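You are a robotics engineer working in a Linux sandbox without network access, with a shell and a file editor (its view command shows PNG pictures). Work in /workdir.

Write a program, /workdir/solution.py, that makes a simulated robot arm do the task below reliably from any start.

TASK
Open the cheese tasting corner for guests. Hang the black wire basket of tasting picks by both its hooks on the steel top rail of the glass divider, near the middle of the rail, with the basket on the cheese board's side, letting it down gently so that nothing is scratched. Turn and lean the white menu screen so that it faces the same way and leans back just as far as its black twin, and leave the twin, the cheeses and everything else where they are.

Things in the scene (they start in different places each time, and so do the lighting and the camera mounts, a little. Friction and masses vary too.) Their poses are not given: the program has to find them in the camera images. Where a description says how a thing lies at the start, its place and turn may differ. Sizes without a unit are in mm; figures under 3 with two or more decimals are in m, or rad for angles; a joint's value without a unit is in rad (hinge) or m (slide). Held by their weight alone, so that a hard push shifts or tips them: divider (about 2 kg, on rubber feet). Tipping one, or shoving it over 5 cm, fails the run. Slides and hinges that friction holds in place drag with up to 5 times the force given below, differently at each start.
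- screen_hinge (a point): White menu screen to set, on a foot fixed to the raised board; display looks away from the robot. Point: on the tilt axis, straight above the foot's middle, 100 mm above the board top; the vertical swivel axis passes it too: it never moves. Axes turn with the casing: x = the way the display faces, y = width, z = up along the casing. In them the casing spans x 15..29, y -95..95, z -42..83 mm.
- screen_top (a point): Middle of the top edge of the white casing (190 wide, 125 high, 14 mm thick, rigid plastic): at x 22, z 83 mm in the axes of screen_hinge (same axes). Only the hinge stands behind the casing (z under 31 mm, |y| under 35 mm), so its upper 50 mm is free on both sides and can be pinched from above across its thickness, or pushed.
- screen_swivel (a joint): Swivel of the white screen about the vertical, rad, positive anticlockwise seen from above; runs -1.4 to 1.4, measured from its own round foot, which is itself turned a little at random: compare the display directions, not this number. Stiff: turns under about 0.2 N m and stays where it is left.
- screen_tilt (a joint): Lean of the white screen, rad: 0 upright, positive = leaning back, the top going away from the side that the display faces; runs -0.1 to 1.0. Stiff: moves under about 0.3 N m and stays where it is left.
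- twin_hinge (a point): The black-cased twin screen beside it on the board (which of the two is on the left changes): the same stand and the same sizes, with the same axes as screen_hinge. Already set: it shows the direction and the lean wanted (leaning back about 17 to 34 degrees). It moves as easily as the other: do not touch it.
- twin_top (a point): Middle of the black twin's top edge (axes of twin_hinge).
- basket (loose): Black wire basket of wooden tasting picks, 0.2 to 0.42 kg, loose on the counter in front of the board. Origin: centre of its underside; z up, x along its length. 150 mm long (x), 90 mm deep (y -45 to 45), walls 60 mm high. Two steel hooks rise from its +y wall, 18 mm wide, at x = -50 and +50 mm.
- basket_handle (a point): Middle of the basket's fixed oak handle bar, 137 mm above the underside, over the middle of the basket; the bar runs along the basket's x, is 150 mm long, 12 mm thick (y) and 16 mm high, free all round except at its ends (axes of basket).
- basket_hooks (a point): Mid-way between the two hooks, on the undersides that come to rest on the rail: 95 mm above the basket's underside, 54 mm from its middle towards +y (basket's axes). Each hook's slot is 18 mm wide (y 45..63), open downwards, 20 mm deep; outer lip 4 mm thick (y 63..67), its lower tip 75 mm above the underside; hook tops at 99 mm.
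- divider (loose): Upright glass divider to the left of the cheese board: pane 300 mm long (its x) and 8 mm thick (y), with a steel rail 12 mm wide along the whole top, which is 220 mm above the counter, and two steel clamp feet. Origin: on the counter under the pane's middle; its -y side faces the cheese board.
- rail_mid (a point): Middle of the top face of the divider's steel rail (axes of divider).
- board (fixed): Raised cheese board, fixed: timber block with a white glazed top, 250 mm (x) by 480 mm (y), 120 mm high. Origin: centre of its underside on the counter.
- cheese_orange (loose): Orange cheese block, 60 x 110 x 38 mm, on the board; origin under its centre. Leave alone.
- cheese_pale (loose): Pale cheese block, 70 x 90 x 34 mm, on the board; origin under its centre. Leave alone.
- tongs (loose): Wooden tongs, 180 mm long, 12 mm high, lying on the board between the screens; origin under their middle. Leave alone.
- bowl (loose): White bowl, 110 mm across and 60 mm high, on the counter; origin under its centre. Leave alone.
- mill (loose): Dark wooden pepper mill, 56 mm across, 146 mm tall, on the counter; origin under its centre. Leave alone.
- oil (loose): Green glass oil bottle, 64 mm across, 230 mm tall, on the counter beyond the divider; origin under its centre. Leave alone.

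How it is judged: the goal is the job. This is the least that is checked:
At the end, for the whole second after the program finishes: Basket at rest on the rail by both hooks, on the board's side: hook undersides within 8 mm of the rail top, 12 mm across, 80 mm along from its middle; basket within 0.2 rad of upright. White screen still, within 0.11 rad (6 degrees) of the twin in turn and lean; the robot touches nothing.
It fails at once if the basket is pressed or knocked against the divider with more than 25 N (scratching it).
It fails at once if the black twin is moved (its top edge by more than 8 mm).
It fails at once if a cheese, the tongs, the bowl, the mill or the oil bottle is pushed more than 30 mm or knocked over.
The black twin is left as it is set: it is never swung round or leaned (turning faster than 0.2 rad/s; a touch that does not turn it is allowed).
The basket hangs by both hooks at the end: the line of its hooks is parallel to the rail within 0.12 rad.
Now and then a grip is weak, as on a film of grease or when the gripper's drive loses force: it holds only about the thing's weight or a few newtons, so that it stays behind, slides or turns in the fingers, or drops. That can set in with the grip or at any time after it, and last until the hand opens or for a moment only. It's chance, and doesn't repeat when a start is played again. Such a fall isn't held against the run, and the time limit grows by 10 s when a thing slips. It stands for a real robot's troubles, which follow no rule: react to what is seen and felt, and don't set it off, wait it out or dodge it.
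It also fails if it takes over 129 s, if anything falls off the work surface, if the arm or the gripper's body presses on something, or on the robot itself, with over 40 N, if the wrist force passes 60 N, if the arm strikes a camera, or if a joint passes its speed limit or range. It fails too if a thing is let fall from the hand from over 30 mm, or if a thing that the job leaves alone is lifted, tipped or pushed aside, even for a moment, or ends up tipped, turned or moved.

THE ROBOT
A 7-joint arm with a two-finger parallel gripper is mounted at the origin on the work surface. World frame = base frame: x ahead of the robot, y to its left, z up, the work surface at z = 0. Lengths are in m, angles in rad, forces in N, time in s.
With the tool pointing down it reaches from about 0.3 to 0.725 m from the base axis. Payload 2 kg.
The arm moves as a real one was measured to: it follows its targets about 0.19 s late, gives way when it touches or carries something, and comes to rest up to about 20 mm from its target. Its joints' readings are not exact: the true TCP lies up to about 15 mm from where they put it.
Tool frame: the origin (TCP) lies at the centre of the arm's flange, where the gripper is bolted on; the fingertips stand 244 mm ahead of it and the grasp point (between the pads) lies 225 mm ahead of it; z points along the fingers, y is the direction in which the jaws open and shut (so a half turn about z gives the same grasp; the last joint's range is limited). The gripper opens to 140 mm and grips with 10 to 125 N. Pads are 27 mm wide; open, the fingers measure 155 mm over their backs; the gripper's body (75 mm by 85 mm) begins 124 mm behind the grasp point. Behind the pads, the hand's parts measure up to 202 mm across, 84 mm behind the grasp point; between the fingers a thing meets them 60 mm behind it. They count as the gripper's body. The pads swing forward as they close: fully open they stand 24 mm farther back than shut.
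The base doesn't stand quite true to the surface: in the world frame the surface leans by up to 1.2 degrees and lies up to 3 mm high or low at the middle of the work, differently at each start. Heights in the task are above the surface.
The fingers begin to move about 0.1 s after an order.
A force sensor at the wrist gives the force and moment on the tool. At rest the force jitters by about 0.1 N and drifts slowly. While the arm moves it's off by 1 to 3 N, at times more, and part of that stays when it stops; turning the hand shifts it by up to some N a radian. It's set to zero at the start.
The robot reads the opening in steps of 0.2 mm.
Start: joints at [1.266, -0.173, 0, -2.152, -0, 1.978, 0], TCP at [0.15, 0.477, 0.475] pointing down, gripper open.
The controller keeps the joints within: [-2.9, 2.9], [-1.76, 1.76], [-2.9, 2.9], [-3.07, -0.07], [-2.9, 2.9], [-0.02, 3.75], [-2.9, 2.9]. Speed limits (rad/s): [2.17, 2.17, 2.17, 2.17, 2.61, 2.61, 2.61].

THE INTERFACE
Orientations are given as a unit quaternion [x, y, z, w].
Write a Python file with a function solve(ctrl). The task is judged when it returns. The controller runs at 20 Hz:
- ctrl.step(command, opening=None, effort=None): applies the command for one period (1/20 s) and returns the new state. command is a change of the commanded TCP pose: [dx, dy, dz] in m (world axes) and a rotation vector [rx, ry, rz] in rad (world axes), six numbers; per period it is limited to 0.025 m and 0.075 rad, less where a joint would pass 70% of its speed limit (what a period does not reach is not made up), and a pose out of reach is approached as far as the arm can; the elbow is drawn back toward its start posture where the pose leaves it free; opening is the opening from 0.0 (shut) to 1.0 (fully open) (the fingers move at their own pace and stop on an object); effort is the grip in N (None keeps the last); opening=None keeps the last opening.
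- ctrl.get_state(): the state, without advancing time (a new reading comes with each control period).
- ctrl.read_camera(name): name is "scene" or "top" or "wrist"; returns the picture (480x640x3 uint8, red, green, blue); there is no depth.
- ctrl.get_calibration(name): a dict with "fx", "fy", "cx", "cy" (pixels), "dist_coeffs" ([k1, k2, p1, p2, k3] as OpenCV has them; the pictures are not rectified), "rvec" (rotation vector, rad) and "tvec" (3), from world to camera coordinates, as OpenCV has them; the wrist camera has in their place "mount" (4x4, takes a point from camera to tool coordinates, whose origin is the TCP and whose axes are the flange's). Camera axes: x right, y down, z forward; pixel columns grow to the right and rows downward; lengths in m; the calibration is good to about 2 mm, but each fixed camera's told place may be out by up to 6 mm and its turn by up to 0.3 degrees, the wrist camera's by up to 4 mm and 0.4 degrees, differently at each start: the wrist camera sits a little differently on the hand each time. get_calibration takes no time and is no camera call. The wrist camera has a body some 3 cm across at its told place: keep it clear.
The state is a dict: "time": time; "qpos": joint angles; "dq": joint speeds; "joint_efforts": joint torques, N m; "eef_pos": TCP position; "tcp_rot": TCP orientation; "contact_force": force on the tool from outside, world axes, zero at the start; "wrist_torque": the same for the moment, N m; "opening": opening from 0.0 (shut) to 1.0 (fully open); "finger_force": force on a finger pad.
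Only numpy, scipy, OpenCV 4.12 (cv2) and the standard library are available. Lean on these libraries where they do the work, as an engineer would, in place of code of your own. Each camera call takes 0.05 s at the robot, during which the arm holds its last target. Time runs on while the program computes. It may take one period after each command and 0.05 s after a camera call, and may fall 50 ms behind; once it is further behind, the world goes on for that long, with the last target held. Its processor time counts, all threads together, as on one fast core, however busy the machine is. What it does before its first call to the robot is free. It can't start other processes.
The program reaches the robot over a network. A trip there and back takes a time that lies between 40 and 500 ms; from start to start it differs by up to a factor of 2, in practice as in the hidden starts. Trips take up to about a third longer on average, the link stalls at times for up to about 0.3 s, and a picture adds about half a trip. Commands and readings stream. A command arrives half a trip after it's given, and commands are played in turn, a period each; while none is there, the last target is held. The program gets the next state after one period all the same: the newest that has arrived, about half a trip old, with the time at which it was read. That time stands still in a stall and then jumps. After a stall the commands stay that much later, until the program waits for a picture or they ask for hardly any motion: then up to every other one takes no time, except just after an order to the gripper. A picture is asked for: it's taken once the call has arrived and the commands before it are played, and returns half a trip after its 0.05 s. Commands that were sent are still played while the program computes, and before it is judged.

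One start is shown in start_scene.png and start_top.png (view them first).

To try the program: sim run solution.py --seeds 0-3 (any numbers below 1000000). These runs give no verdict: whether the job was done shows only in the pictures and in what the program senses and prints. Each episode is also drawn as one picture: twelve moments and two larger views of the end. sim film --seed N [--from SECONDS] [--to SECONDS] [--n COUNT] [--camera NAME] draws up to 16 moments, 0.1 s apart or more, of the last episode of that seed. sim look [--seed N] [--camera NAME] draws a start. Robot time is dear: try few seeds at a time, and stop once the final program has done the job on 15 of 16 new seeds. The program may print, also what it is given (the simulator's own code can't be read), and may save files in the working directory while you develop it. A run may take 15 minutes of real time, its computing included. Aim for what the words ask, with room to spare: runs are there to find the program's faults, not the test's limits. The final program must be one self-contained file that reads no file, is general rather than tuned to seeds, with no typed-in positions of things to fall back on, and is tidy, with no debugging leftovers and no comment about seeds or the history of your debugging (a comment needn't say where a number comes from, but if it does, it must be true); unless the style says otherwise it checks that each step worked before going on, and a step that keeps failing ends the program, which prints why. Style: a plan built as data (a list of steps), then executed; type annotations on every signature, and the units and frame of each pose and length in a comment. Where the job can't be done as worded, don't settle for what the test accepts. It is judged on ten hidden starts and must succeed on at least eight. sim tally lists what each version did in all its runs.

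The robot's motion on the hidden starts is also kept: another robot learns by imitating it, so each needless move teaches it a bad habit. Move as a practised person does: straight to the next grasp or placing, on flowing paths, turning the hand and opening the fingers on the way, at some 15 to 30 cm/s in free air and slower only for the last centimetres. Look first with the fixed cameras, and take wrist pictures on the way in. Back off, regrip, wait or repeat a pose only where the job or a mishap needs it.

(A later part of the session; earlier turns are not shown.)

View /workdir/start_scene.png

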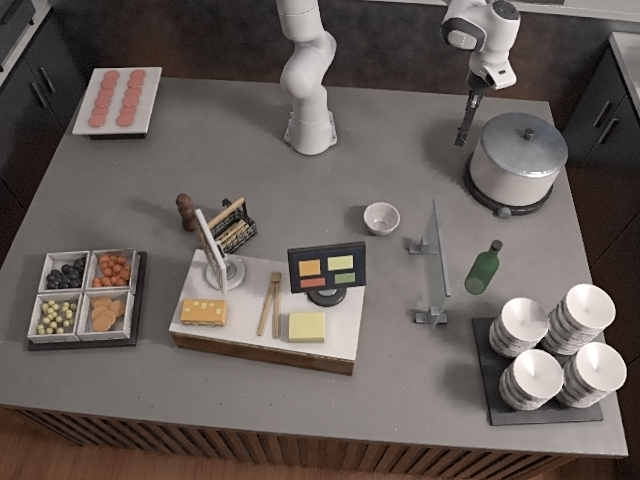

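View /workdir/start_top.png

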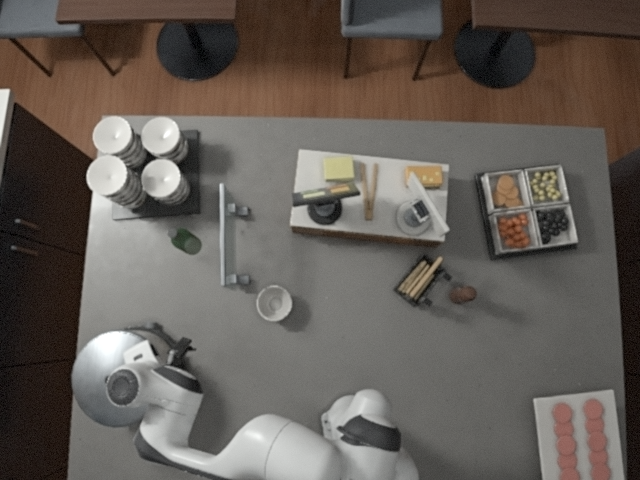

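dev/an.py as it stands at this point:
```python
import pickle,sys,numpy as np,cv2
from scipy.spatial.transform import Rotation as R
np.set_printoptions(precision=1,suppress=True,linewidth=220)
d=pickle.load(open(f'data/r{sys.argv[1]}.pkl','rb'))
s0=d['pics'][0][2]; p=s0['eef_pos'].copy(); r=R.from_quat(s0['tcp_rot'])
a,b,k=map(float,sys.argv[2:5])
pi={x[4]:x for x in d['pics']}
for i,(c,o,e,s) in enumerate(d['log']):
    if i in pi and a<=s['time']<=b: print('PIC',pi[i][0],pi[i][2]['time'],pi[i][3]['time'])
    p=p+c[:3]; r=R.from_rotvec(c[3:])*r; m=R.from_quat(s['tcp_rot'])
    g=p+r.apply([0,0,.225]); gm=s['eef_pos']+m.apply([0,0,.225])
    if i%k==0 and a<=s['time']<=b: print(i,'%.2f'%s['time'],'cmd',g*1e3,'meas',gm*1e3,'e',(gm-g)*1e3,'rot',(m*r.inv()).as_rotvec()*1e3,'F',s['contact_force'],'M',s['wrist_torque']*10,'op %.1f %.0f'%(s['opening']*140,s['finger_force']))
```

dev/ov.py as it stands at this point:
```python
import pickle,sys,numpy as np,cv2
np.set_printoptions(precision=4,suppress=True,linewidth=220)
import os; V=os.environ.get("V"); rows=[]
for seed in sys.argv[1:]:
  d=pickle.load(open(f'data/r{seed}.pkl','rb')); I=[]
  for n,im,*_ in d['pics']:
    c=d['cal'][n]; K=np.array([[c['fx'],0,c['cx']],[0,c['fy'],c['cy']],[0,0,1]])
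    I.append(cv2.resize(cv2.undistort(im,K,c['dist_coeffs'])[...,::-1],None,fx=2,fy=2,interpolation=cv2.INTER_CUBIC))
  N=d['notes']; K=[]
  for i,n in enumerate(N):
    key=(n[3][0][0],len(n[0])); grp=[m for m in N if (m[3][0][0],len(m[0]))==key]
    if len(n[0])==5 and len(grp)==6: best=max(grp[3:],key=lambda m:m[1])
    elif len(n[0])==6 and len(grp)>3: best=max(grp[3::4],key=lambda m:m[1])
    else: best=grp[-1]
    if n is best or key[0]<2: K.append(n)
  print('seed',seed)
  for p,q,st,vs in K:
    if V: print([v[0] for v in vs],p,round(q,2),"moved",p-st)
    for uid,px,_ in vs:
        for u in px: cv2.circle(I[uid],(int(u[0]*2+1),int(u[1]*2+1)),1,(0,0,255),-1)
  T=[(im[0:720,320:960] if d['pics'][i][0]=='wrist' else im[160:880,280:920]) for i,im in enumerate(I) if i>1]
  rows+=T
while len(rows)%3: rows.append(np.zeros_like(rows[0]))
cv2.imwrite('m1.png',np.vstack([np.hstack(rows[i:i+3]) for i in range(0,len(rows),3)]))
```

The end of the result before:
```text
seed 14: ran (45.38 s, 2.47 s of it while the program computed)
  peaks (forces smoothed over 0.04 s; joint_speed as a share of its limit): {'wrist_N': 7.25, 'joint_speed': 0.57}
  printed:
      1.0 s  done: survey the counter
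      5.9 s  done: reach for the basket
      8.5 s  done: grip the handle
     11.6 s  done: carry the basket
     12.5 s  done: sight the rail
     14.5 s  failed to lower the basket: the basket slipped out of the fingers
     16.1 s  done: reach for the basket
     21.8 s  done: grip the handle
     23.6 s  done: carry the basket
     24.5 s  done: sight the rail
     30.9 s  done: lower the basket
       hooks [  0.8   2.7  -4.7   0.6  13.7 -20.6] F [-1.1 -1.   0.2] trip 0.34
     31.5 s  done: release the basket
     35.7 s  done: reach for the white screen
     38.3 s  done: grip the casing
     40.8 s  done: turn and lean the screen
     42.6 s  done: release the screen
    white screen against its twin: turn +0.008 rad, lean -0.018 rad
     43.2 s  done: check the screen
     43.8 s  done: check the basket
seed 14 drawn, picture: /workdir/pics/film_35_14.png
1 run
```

```bash
cd /workdir && sim film --seed 14 --from 13 --to 25 --n 12; python3 dev/an.py 14 13 25 5 | cut -c1-200;  python3 dev/an.py 14 38 42 6 | cut -c1-200; sim tally | tail -2
```

```text
picture: /workdir/pics/part_0_14.png
185 13.12 cmd [508.7 363.3 317.6] meas [507.1 345.3 301.7] e [ -1.6 -18.  -15.9] rot [ -5.3  16.  -23.7] F [ 0.2  0.3 -4.3] M [ 0.6 -1.5  0.1] op 10.3 68
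190 13.38 cmd [507.  371.5 313.5] meas [509.5 347.9 308.4] e [  2.5 -23.7  -5.1] rot [  0.5  11.7 -24.1] F [ 0.1  0.3 -0.3] M [ 0.5 -0.9  0.2] op 28.0 0
195 13.62 cmd [506.  373.8 303.2] meas [507.1 356.6 312.2] e [  1.1 -17.2   8.9] rot [ 4.9  5.5 -6.7] F [ 0.3 -0.3 -0. ] M [ 0.5 -0.6  0. ] op 28.0 0
200 13.88 cmd [507.1 374.  299.6] meas [503.  367.4 310.6] e [-4.1 -6.7 11.1] rot [ 5.1  5.9 22.6] F [-0.   0.1  0.2] M [ 1.1 -0.6  0. ] op 0.7 0
PIC scene 13.875 14.4667
205 14.72 cmd [506.6 373.3 304.6] meas [500.9 369.2 297. ] e [-5.7 -4.2 -7.6] rot [-36.4  20.1  18.5] F [ 0.8  0.3 -0.3] M [ 0.9 -0.9  0.1] op 0.0 0
210 14.95 cmd [503.8 369.3 331.7] meas [500.9 369.2 297. ] e [ -2.9  -0.1 -34.8] rot [-202.8   -5.3    3.8] F [ 0.5  0.5 -0.1] M [ 1.  -1.   0.1] op 2.3 0
215 15.22 cmd [502.9 368.  339.7] meas [502.3 370.4 297.5] e [ -0.6   2.3 -42.2] rot [-248.   -15.3   -3.9] F [-0.3  0.8 -0.1] M [ 0.5 -0.9  0.2] op 49.9 0
220 15.45 cmd [502.9 368.  339.7] meas [504.7 378.5 313.3] e [  1.8  10.5 -26.4] rot [-133.8    9.7  -15.2] F [ 0.2  1.3 -0.5] M [-0.2 -1.4 -0. ] op 49.9 0
PIC wrist 15.5167 16.1167
225 16.63 cmd [503.  367.9 339.2] meas [504.  363.5 335.1] e [ 1.  -4.4 -4.1] rot [-25.4  22.7  -1.2] F [ 0.4  0.6 -0.2] M [-4.1 -1.6  0. ] op 49.9 0
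230 16.88 cmd [505.1 365.8 331.3] meas [504.  363.5 335.1] e [-1.1 -2.3  3.8] rot [ -5.4  26.  184. ] F [ 0.4  0.5 -0. ] M [-4.  -1.7  0.1] op 49.9 0
235 17.11 cmd [508.7 362.3 317.6] meas [504.5 363.7 334.9] e [-4.2  1.4 17.3] rot [ 29.9  22.1 502.7] F [0.2 0.4 0.1] M [-4.  -1.5  0.2] op 49.9 0
240 17.38 cmd [512.4 358.7 303.7] meas [508.9 366.  329.1] e [-3.4  7.3 25.4] rot [ 69.3   4.5 708.3] F [0.5 0.6 0.2] M [-4.2 -1.4  0.2] op 49.9 0
245 17.64 cmd [516.  355.1 289.9] meas [510.8 364.8 315.4] e [-5.2  9.7 25.5] rot [ 64.5 -11.2 732.1] F [ 0.1 -0.3 -0.2] M [-3.7  0.   0.1] op 49.9 0
250 17.88 cmd [519.6 351.5 276.1] meas [510.6 361.7 302. ] e [-9.  10.1 25.9] rot [ 50.4 -26.4 749.4] F [-0.8  0.6 -0.2] M [-2.5  0.9  0. ] op 49.9 0
255 18.12 cmd [523.3 347.9 262.2] meas [509.9 355.3 292.3] e [-13.3   7.4  30.1] rot [ 34.8 -43.9 765.9] F [0.7 0.2 0.6] M [-2.1  1.6  0.1] op 49.9 0
260 18.38 cmd [526.9 344.3 248.4] meas [511.  351.9 276.7] e [-15.9   7.6  28.3] rot [ 18.4 -60.3 756.8] F [ 0.3 -0.5 -0.9] M [-1.2  1.8  0.1] op 49.9 0
265 18.63 cmd [530.5 340.7 234.5] meas [515.1 350.7 260.1] e [-15.4   9.9  25.6] rot [  3.  -70.1 758.3] F [-0.3  1.2  0.1] M [-0.4  1.6 -0.1] op 49.9 0
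270 18.88 cmd [534.1 337.2 220.8] meas [522.4 344.4 246.7] e [-11.8   7.2  26. ] rot [-28.  -66.7 757.1] F [ 0.1 -0.1 -0.5] M [0.  1.1 0. ] op 49.9 0
275 19.13 cmd [536.4 334.9 212. ] meas [529.5 338.3 233.1] e [-6.9  3.4 21.1] rot [-45.2 -52.3 644.9] F [-0.5  0.5  0.3] M [0.  0.5 0. ] op 49.9 0
280 19.38 cmd [536.9 334.7 211.5] meas [531.9 333.3 220.2] e [-5.  -1.5  8.7] rot [-28.4 -22.1 349.7] F [ 0.1 -0.1 -0.5] M [-0.3  0.1 -0.2] op 49.9 0
285 19.64 cmd [538.4 336.4 201.3] meas [534.1 329.3 212. ] e [-4.4 -7.2 10.6] rot [-17.6   0.9 105.3] F [-0.6 -0.2  0.2] M [-0.8 -0.3 -0.1] op 49.9 0
290 19.89 cmd [538.6 338.1 175.5] meas [535.1 329.7 210.5] e [-3.5 -8.5 34.9] rot [-15.5   3.   41.9] F [-0.   0.4  0.2] M [-0.4 -0.1 -0. ] op 49.9 0
295 20.13 cmd [539.2 339.2 149.3] meas [536.9 330.7 207.7] e [-2.2 -8.5 58.4] rot [-14.5   0.3  51.5] F [-0.2  0.2  1.1] M [-0.6  0.   0.1] op 49.9 0
300 20.38 cmd [537.9 340.2 131.3] meas [539.3 332.3 185.9] e [ 1.4 -7.9 54.6] rot [-15.8  -0.7  50.2] F [-0.1  0.3  0.2] M [-0.4  0.1  0. ] op 49.9 0
305 20.62 cmd [537.  340.4 125.1] meas [539.7 333.7 157.4] e [ 2.7 -6.7 32.4] rot [-18.3   0.8  40.5] F [ 0.3 -0.2  0.3] M [-0.6 -0.1 -0. ] op 49.9 0
310 20.87 cmd [536.7 340.3 125.1] meas [538.8 335.1 135.3] e [ 2.1 -5.1 10.2] rot [-20.1   1.1  34.9] F [0.2 0.6 0. ] M [-0.4  0.1 -0.1] op 49.9 0
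315 21.13 cmd [536.7 340.  125. ] meas [537.1 336.  124.7] e [ 0.5 -4.  -0.3] rot [-19.7   1.7  28.7] F [-0.1  0.4 -0.3] M [-0.4  0.  -0.1] op 49.9 0
320 21.38 cmd [536.7 340.  125. ] meas [537.1 336.3 124.2] e [ 0.4 -3.7 -0.8] rot [-17.8   1.9  25.1] F [ 0.   0.3 -0.1] M [-0.5  0.  -0. ] op 49.9 0
325 21.62 cmd [536.7 340.  125. ] meas [537.1 336.5 124.1] e [ 0.4 -3.5 -0.8] rot [-16.3   2.5  24.7] F [-0.1  0.3 -0.1] M [-0.5 -0.  -0.1] op 38.1 0
330 21.89 cmd [536.7 339.9 125. ] meas [537.2 337.8 124.5] e [ 0.6 -2.2 -0.5] rot [-13.1   1.7  23.8] F [-0.6  0.   3.9] M [-4.2  2.   0.3] op 10.5 69
335 22.13 cmd [536.6 334.1 129.3] meas [537.2 337.7 124.5] e [ 0.6  3.7 -4.9] rot [-12.1   2.3  23.4] F [-0.7 -0.3  4. ] M [-5.2  2.1  0.6] op 10.5 69
340 22.37 cmd [533.7 321.2 157.5] meas [537.2 337.7 124.5] e [  3.5  16.6 -33. ] rot [-11.2   2.9  23.2] F [-0.6 -0.3  4. ] M [-5.7  1.8  0.6] op 10.5 69
345 22.63 cmd [524.2 318.5 221. ] meas [538.1 336.6 125. ] e [ 13.9  18.1 -96. ] rot [-9.3  3.2 22.5] F [-1.5  0.6  0.6] M [-0.9  4.7 -0.3] op 10.5 68
350 22.88 cmd [513.5 313.1 287. ] meas [542.1 328.7 129.2] e [  28.7   15.6 -157.8] rot [ 0.3  6.4 34.9] F [ 0.8  0.3 -6.2] M [-1.9 -2.  -0. ] op 10.5 68
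355 23.14 cmd [507.4 319.6 315.3] meas [533.2 321.3 180.4] e [  25.8    1.7 -134.9] rot [ 28.8  24.4 111.1] F [-0.8  0.8 -6. ] M [-2.1 -1.2 -0. ] op 10.5 68
360 23.38 cmd [507.1 340.  315.5] meas [519.5 319.6 255.3] e [ 12.4 -20.4 -60.3] rot [ 43.2  22.  122.5] F [-0.1 -0.4 -3.2] M [-1.3 -0.4  0. ] op 10.5 68
365 23.63 cmd [507.1 343.1 315.5] meas [510.  316.7 302.7] e [  2.9 -26.4 -12.9] rot [29.3  6.9 56.7] F [-0.2 -1.1 -2.8] M [-3.5  0.3  0. ] op 10.5 68
370 23.89 cmd [507.1 343.1 315.5] meas [503.  335.5 305.7] e [-4.1 -7.6 -9.8] rot [19.7  3.3 24.1] F [-0.2  0.7 -3.1] M [-0.1  0.9  0. ] op 10.5 68
PIC wrist 23.9333 24.5083
375 24.85 cmd [506.8 344.8 315.4] meas [504.7 344.3 302.5] e [ -2.1  -0.5 -13. ] rot [15.6  3.7 23.5] F [ 0.1  0.4 -4.4] M [-1.   0.1 -0. ] op 10.5 68
624 38.08 cmd [ 669.  -215.5  297.6] meas [ 673.1 -211.7  293. ] e [ 4.1  3.7 -4.6] rot [ 19.1  13.1 -12. ] F [ 0.4  0.3 -0.2] M [-2.2  2.5 -0.2] op 60.0 0
630 38.40 cmd [ 669.  -215.5  297.6] meas [ 670.7 -211.   292.6] e [ 1.6  4.5 -5. ] rot [21.7 16.6 -9.9] F [-0.3  0.3 -1.4] M [-1.3  4.  -2.6] op 11.4 110
636 38.70 cmd [ 667.1 -212.6  298.3] meas [ 670.7 -211.   292.6] e [ 3.6  1.7 -5.8] rot [ 45.8  56.5 -98.1] F [-0.5  0.6  0.2] M [-0.9  4.7 -3.8] op 11.4 110
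642 39.00 cmd [ 662.2 -208.2  299.4] meas [ 670.8 -210.9  292.4] e [ 8.6 -2.7 -7. ] rot [  79.9  143.  -274.6] F [-1.1  0.3  0.2] M [-0.1  7.2 -4.3] op 12.5 61
648 39.30 cmd [ 656.3 -205.8  299.9] meas [ 669.8 -208.7  293.2] e [13.5 -2.9 -6.8] rot [  80.4  200.5 -379.2] F [-0.6  1.2  1.7] M [ 0.7 18.3 -6.6] op 12.5 60
654 39.60 cmd [ 649.9 -205.6  299.9] meas [ 664.9 -203.2  294.6] e [15.   2.4 -5.3] rot [  38.8  219.1 -379.9] F [0.  3.3 1.9] M [ 4.4 17.  -5.8] op 12.5 60
660 39.89 cmd [ 646.8 -206.3  299.6] meas [ 658.3 -199.2  295.3] e [11.4  7.1 -4.3] rot [  17.3  177.2 -281.6] F [-0.5  4.6  1.7] M [ 1.2 17.2 -4. ] op 12.5 60
666 40.20 cmd [ 646.8 -206.3  299.6] meas [ 650.2 -197.5  295.3] e [ 3.4  8.8 -4.3] rot [ 19.4  81.3 -88.5] F [-0.8  4.9  1.9] M [-0.3 14.7 -0.9] op 12.5 60
PIC scene 40.2 40.8167
672 41.18 cmd [ 646.7 -197.6  295.1] meas [ 646.7 -197.6  295.1] e [-0. -0.  0.] rot [ 0. -0.  0.] F [0.4 4.5 1.7] M [ 0.3 13.5 -1.7] op 12.5 60
678 41.48 cmd [ 646.7 -197.6  295.1] meas [ 645.4 -199.2  293.7] e [-1.3 -1.7 -1.3] rot [ 0.3 -0.1 -0.5] F [ 0.2  0.3 -0.5] M [-4.8  8.3 -0.2] op 46.3 0
684 41.78 cmd [ 642.7 -199.4  305.1] meas [ 646.  -197.2  293.2] e [  3.3   2.2 -11.9] rot [0.9 0.5 2.6] F [0.2 0.2 0.2] M [-4.2  7.8 -0.1] op 60.0 0
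version 11, dev/_run.py: 1 runs, on seeds 14; peak wrist force 7 N, highest fall 84 mm, largest shift of a thing to be left alone 25 mm
The program as it stands hasn't run.
```

View /workdir/pics/part_0_14.png

```bash
cd /workdir && V=1 python3 dev/ov.py 14
```

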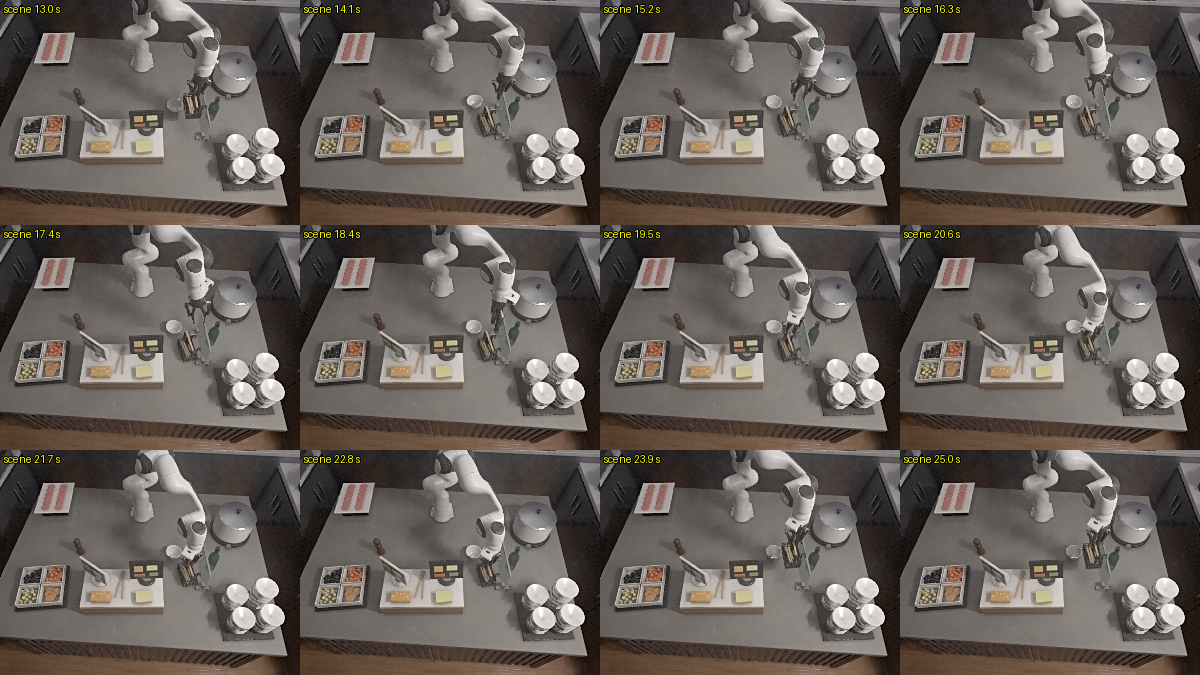

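```text
seed 14
[0] [ 0.6937 -0.0487 -0.      0.0729] 0.72 moved [-0.0013  0.0023 -0.     -0.0071]
[1] [ 0.6928 -0.0496  0.      0.0779] 0.89 moved [ 0.0008  0.0014  0.     -0.0021]
[0] [0.624  0.0874 0.2205 0.1133 0.3921] 0.83 moved [0.0005 0.0001 0.0005 0.0133 0.0421]
[0] [0.6327 0.0782 0.2312 0.112  0.3954] 0.96 moved [ 0.0087 -0.0092  0.0112 -0.0013  0.0033]
[0, 1] [ 0.6578 -0.2     0.233  -0.567   0.0582] 0.69 moved [ 0.0088 -0.0091  0.013   0.003   0.0082]
[0, 1] [0.5007 0.431  0.2305 0.1147] 0.68 moved [ 0.0108 -0.007   0.0105  0.0147]
[0, 1] [ 0.446  -0.0103 -0.002   0.9632] 0.66 moved [ 0.0013  0.0015 -0.002  -0.0368]
[2] [ 0.0092 -0.0094  0.0072 -0.0152 -0.0343  0.0318] 0.56 moved [-0.0002  0.0002  0.0002 -0.0067  0.0013  0.018 ]
[3] [-0.0003 -0.0005 -0.0013  0.0005  0.0055  0.0041] 0.63 moved [ 0.     -0.0002 -0.0001 -0.0006 -0.0002  0.0065]
[3] [0.4987 0.4257 0.2305 0.1008] 0.65 moved [-0.0027  0.0007 -0.     -0.004 ]
[4] [ 0.5072  0.3991  0.1238  0.1334  0.0186 -0.0311] 0.36 moved [ 0.0006 -0.0033 -0.0004 -0.0074  0.0186 -0.0311]
[5] [-0.0017 -0.0007  0.0018 -0.0484 -0.0231 -0.0286] 0.67 moved [-0.     -0.      0.0004 -0.     -0.0007 -0.0024]
[6] [ 0.0047  0.001   0.0025  0.0054 -0.0274 -0.0158] 0.62 moved [-0.     -0.      0.0001  0.0011 -0.0049  0.0026]
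[6] [0.5008 0.4263 0.2305 0.0916] 0.47 moved [ 0.0021  0.0001 -0.     -0.0092]
[7] [ 0.6535 -0.201   0.2252  0.1205  0.3773] 0.69 moved [-0.0006 -0.0004 -0.0017  0.7321  0.3191]
[8] [ 0.6461 -0.1927  0.22    0.121   0.3746] 0.91 moved [0.0014 0.0001 0.     0.0012 0.0397]
[9] [ 0.6461 -0.1926  0.22    0.1205  0.3773] 0.96 moved [0.0013 0.0001 0.     0.0011 0.0352]
[10] [ 0.4947  0.3871  0.1224  0.1062 -0.0234  0.0743] 0.82 moved [-0.0016  0.0051 -0.0019 -0.0254 -0.0234  0.0743]
```

View /workdir/m1.png

```bash
cd /workdir && python3 - <<'P'
import pickle,numpy as np
for s in (5,6,7,8,9,10,11,12,13,14):
    d=pickle.load(open(f'data/r{s}.pkl','rb')); last={}
    for p,f,st,v in d['notes']:
        k=(v[0][0],len(p)); 
        last[k]=f
    print(s,[(k[0],k[1],round(f,2)) for k,f in last.items() if k[0]>=2])
P
```

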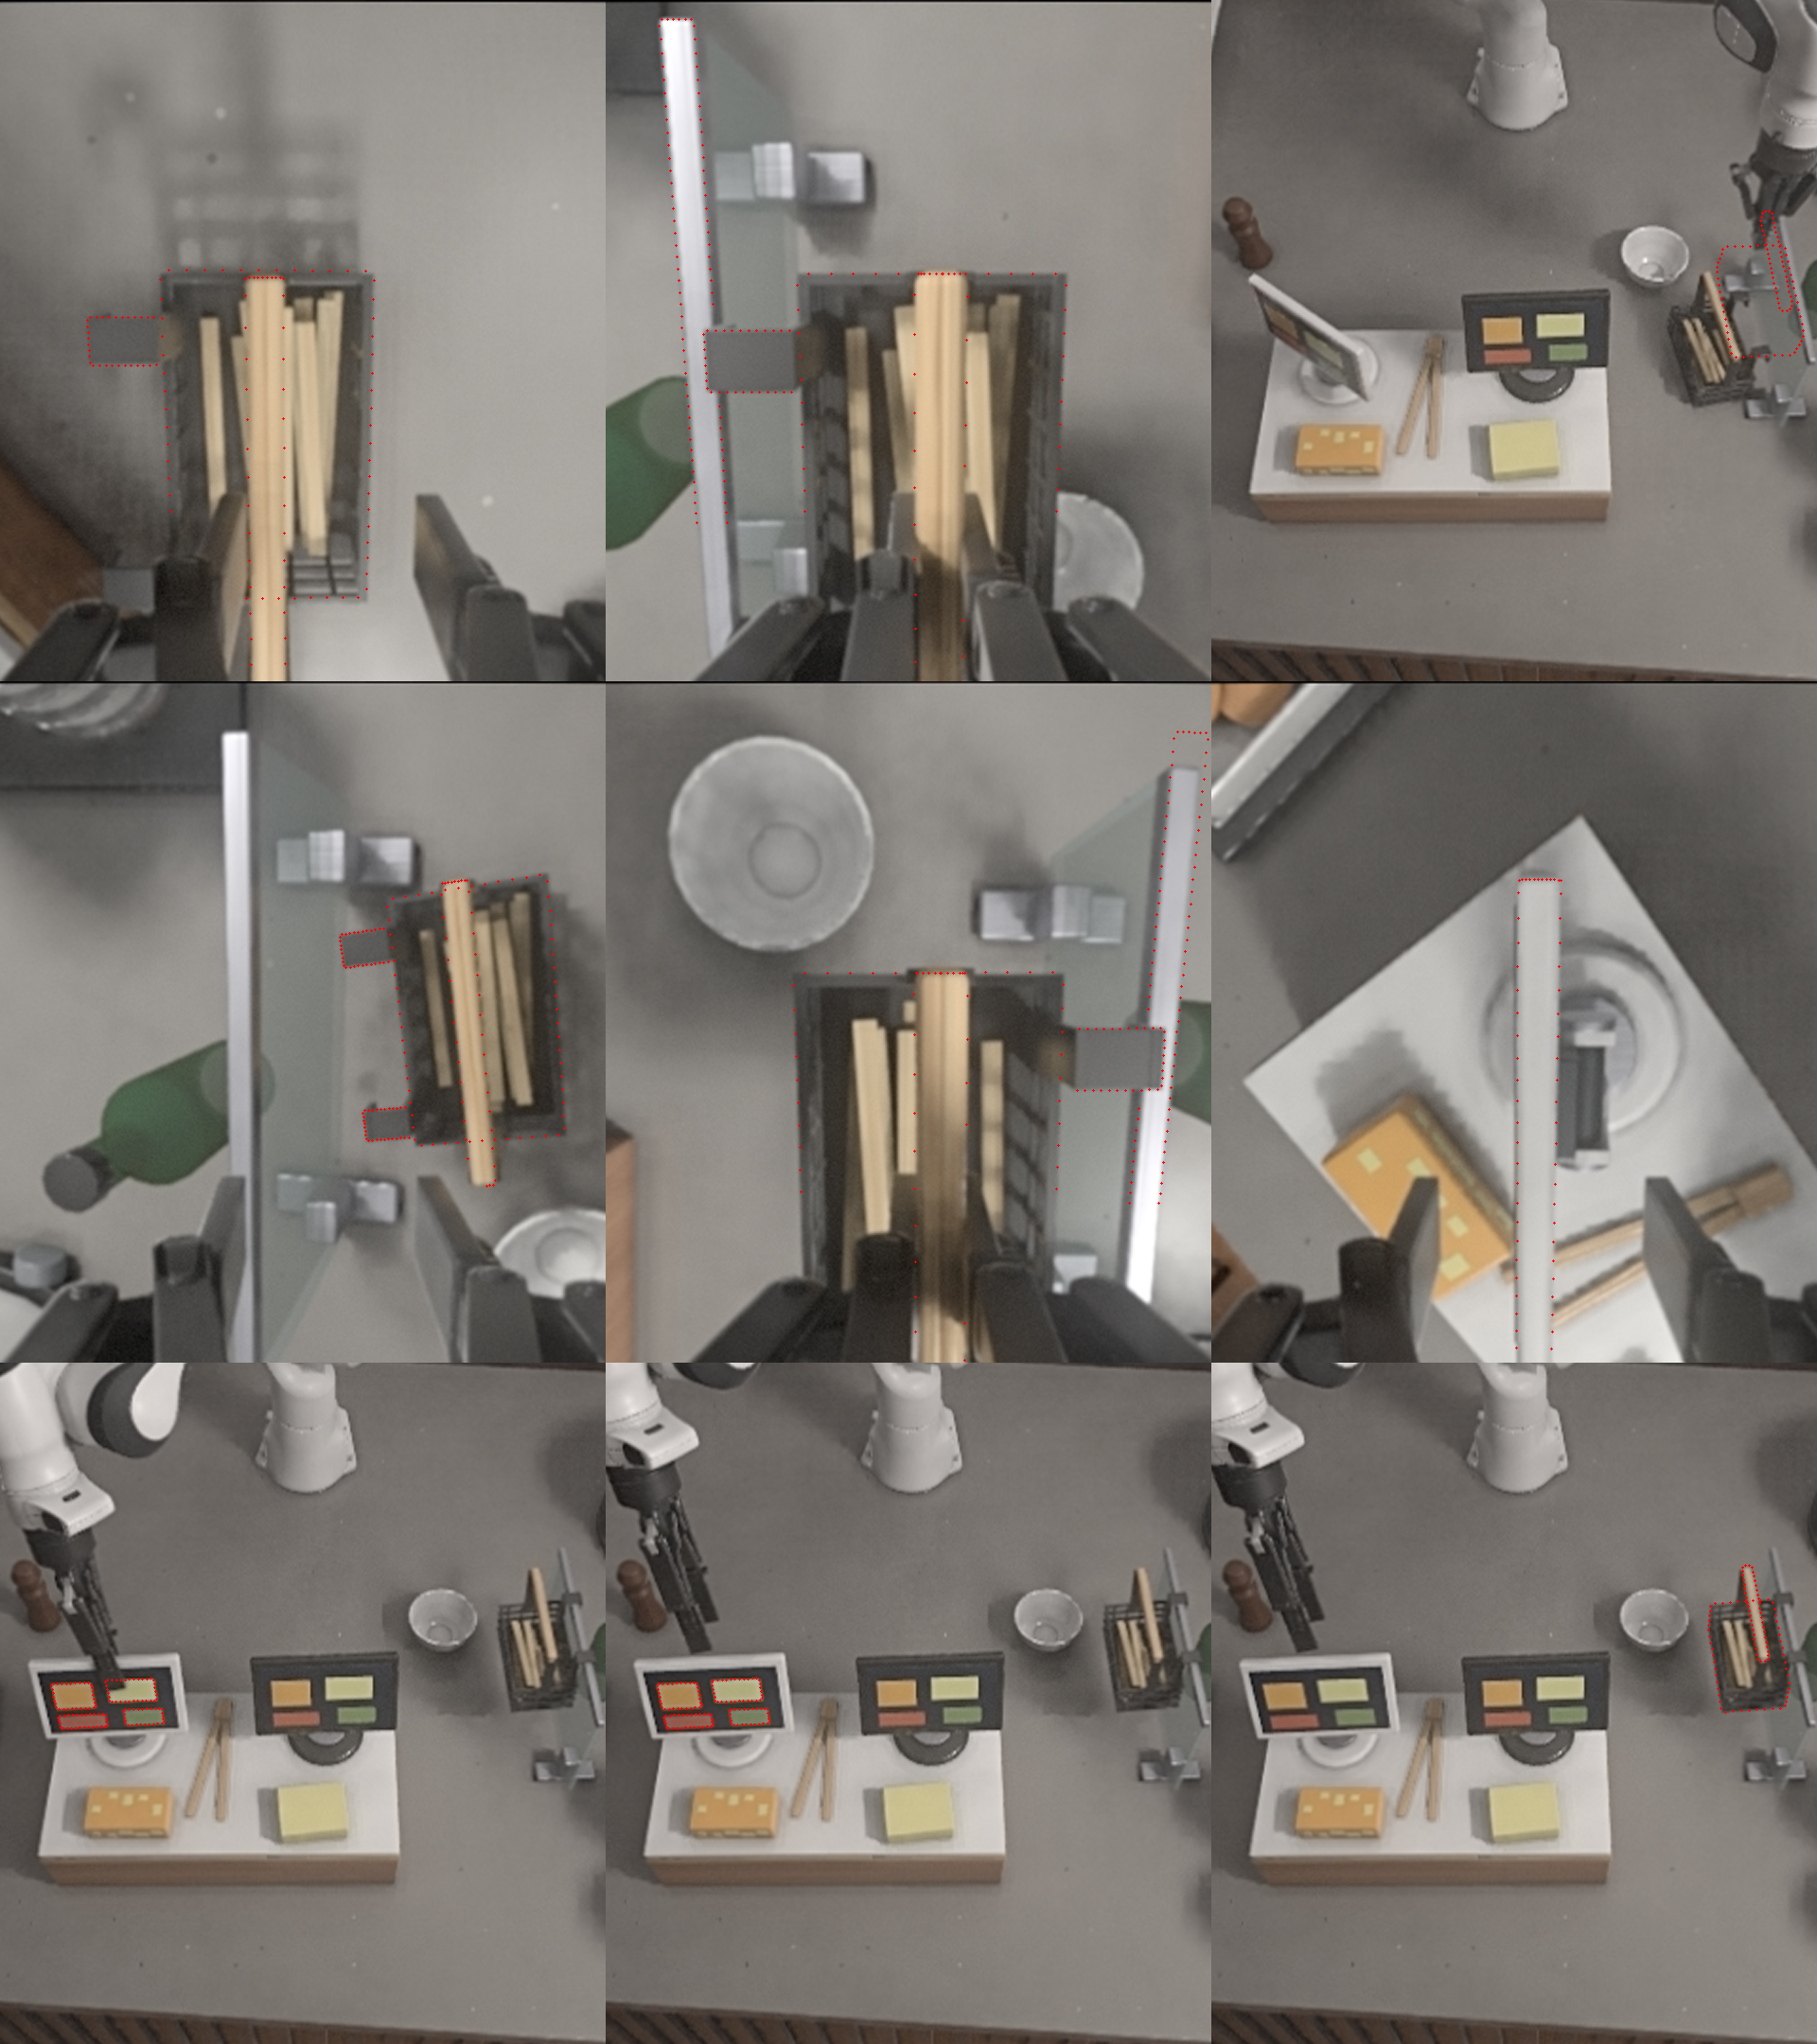

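```text
5 [(2, 6, 0.51), (3, 6, 0.68), (3, 4, 0.68), (4, 5, 0.7), (5, 5, 0.94), (6, 5, 0.97), (6, 6, 0.87)]
6 [(2, 6, 0.46), (3, 6, 0.68), (3, 4, 0.64), (4, 5, 0.68), (5, 5, 0.89), (6, 5, 0.89), (7, 5, 0.93), (8, 6, 0.88)]
7 [(2, 6, 0.49), (3, 6, 0.67), (3, 4, 0.83), (4, 5, 0.61), (5, 5, 0.92), (6, 5, 0.95), (6, 6, 0.85)]
8 [(2, 6, 0.53), (3, 6, 0.71), (3, 4, 0.67), (4, 5, 0.7), (5, 5, 0.86), (6, 5, 0.88), (7, 5, 0.92), (7, 6, 0.86)]
9 [(2, 6, 0.41), (3, 6, 0.68), (3, 4, 0.65), (4, 5, 0.69), (5, 5, 0.94), (6, 5, 0.94), (7, 5, 0.97), (8, 6, 0.87)]
10 [(2, 6, 0.45), (3, 6, 0.72), (3, 4, 0.71), (4, 5, 0.69), (5, 5, 0.89), (6, 5, 0.9), (7, 5, 0.94), (8, 6, 0.85)]
11 [(2, 6, 0.64), (3, 6, 0.67), (3, 4, 0.7), (4, 5, 0.74), (5, 5, 0.93), (6, 5, 0.94), (7, 5, 0.97), (8, 6, 0.88)]
12 [(2, 6, 0.46), (3, 6, 0.66), (3, 4, 0.53), (4, 5, 0.76), (5, 5, 0.96), (6, 5, 0.96), (7, 5, 0.96), (8, 5, 0.96), (9, 5, 0.98), (10, 6, 0.79)]
13 [(2, 6, 0.46), (3, 6, 0.35), (4, 6, 0.45), (5, 6, 0.46), (6, 6, 0.56), (7, 6, 0.69), (7, 4, 0.71), (8, 5, 0.71), (9, 5, 0.95), (10, 5, 0.97), (11, 6, 0.87)]
14 [(2, 6, 0.38), (3, 6, 0.63), (3, 4, 0.65), (4, 6, 0.36), (5, 6, 0.4), (6, 6, 0.62), (6, 4, 0.47), (7, 5, 0.69), (8, 5, 0.91), (9, 5, 0.96), (10, 6, 0.82)]
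```

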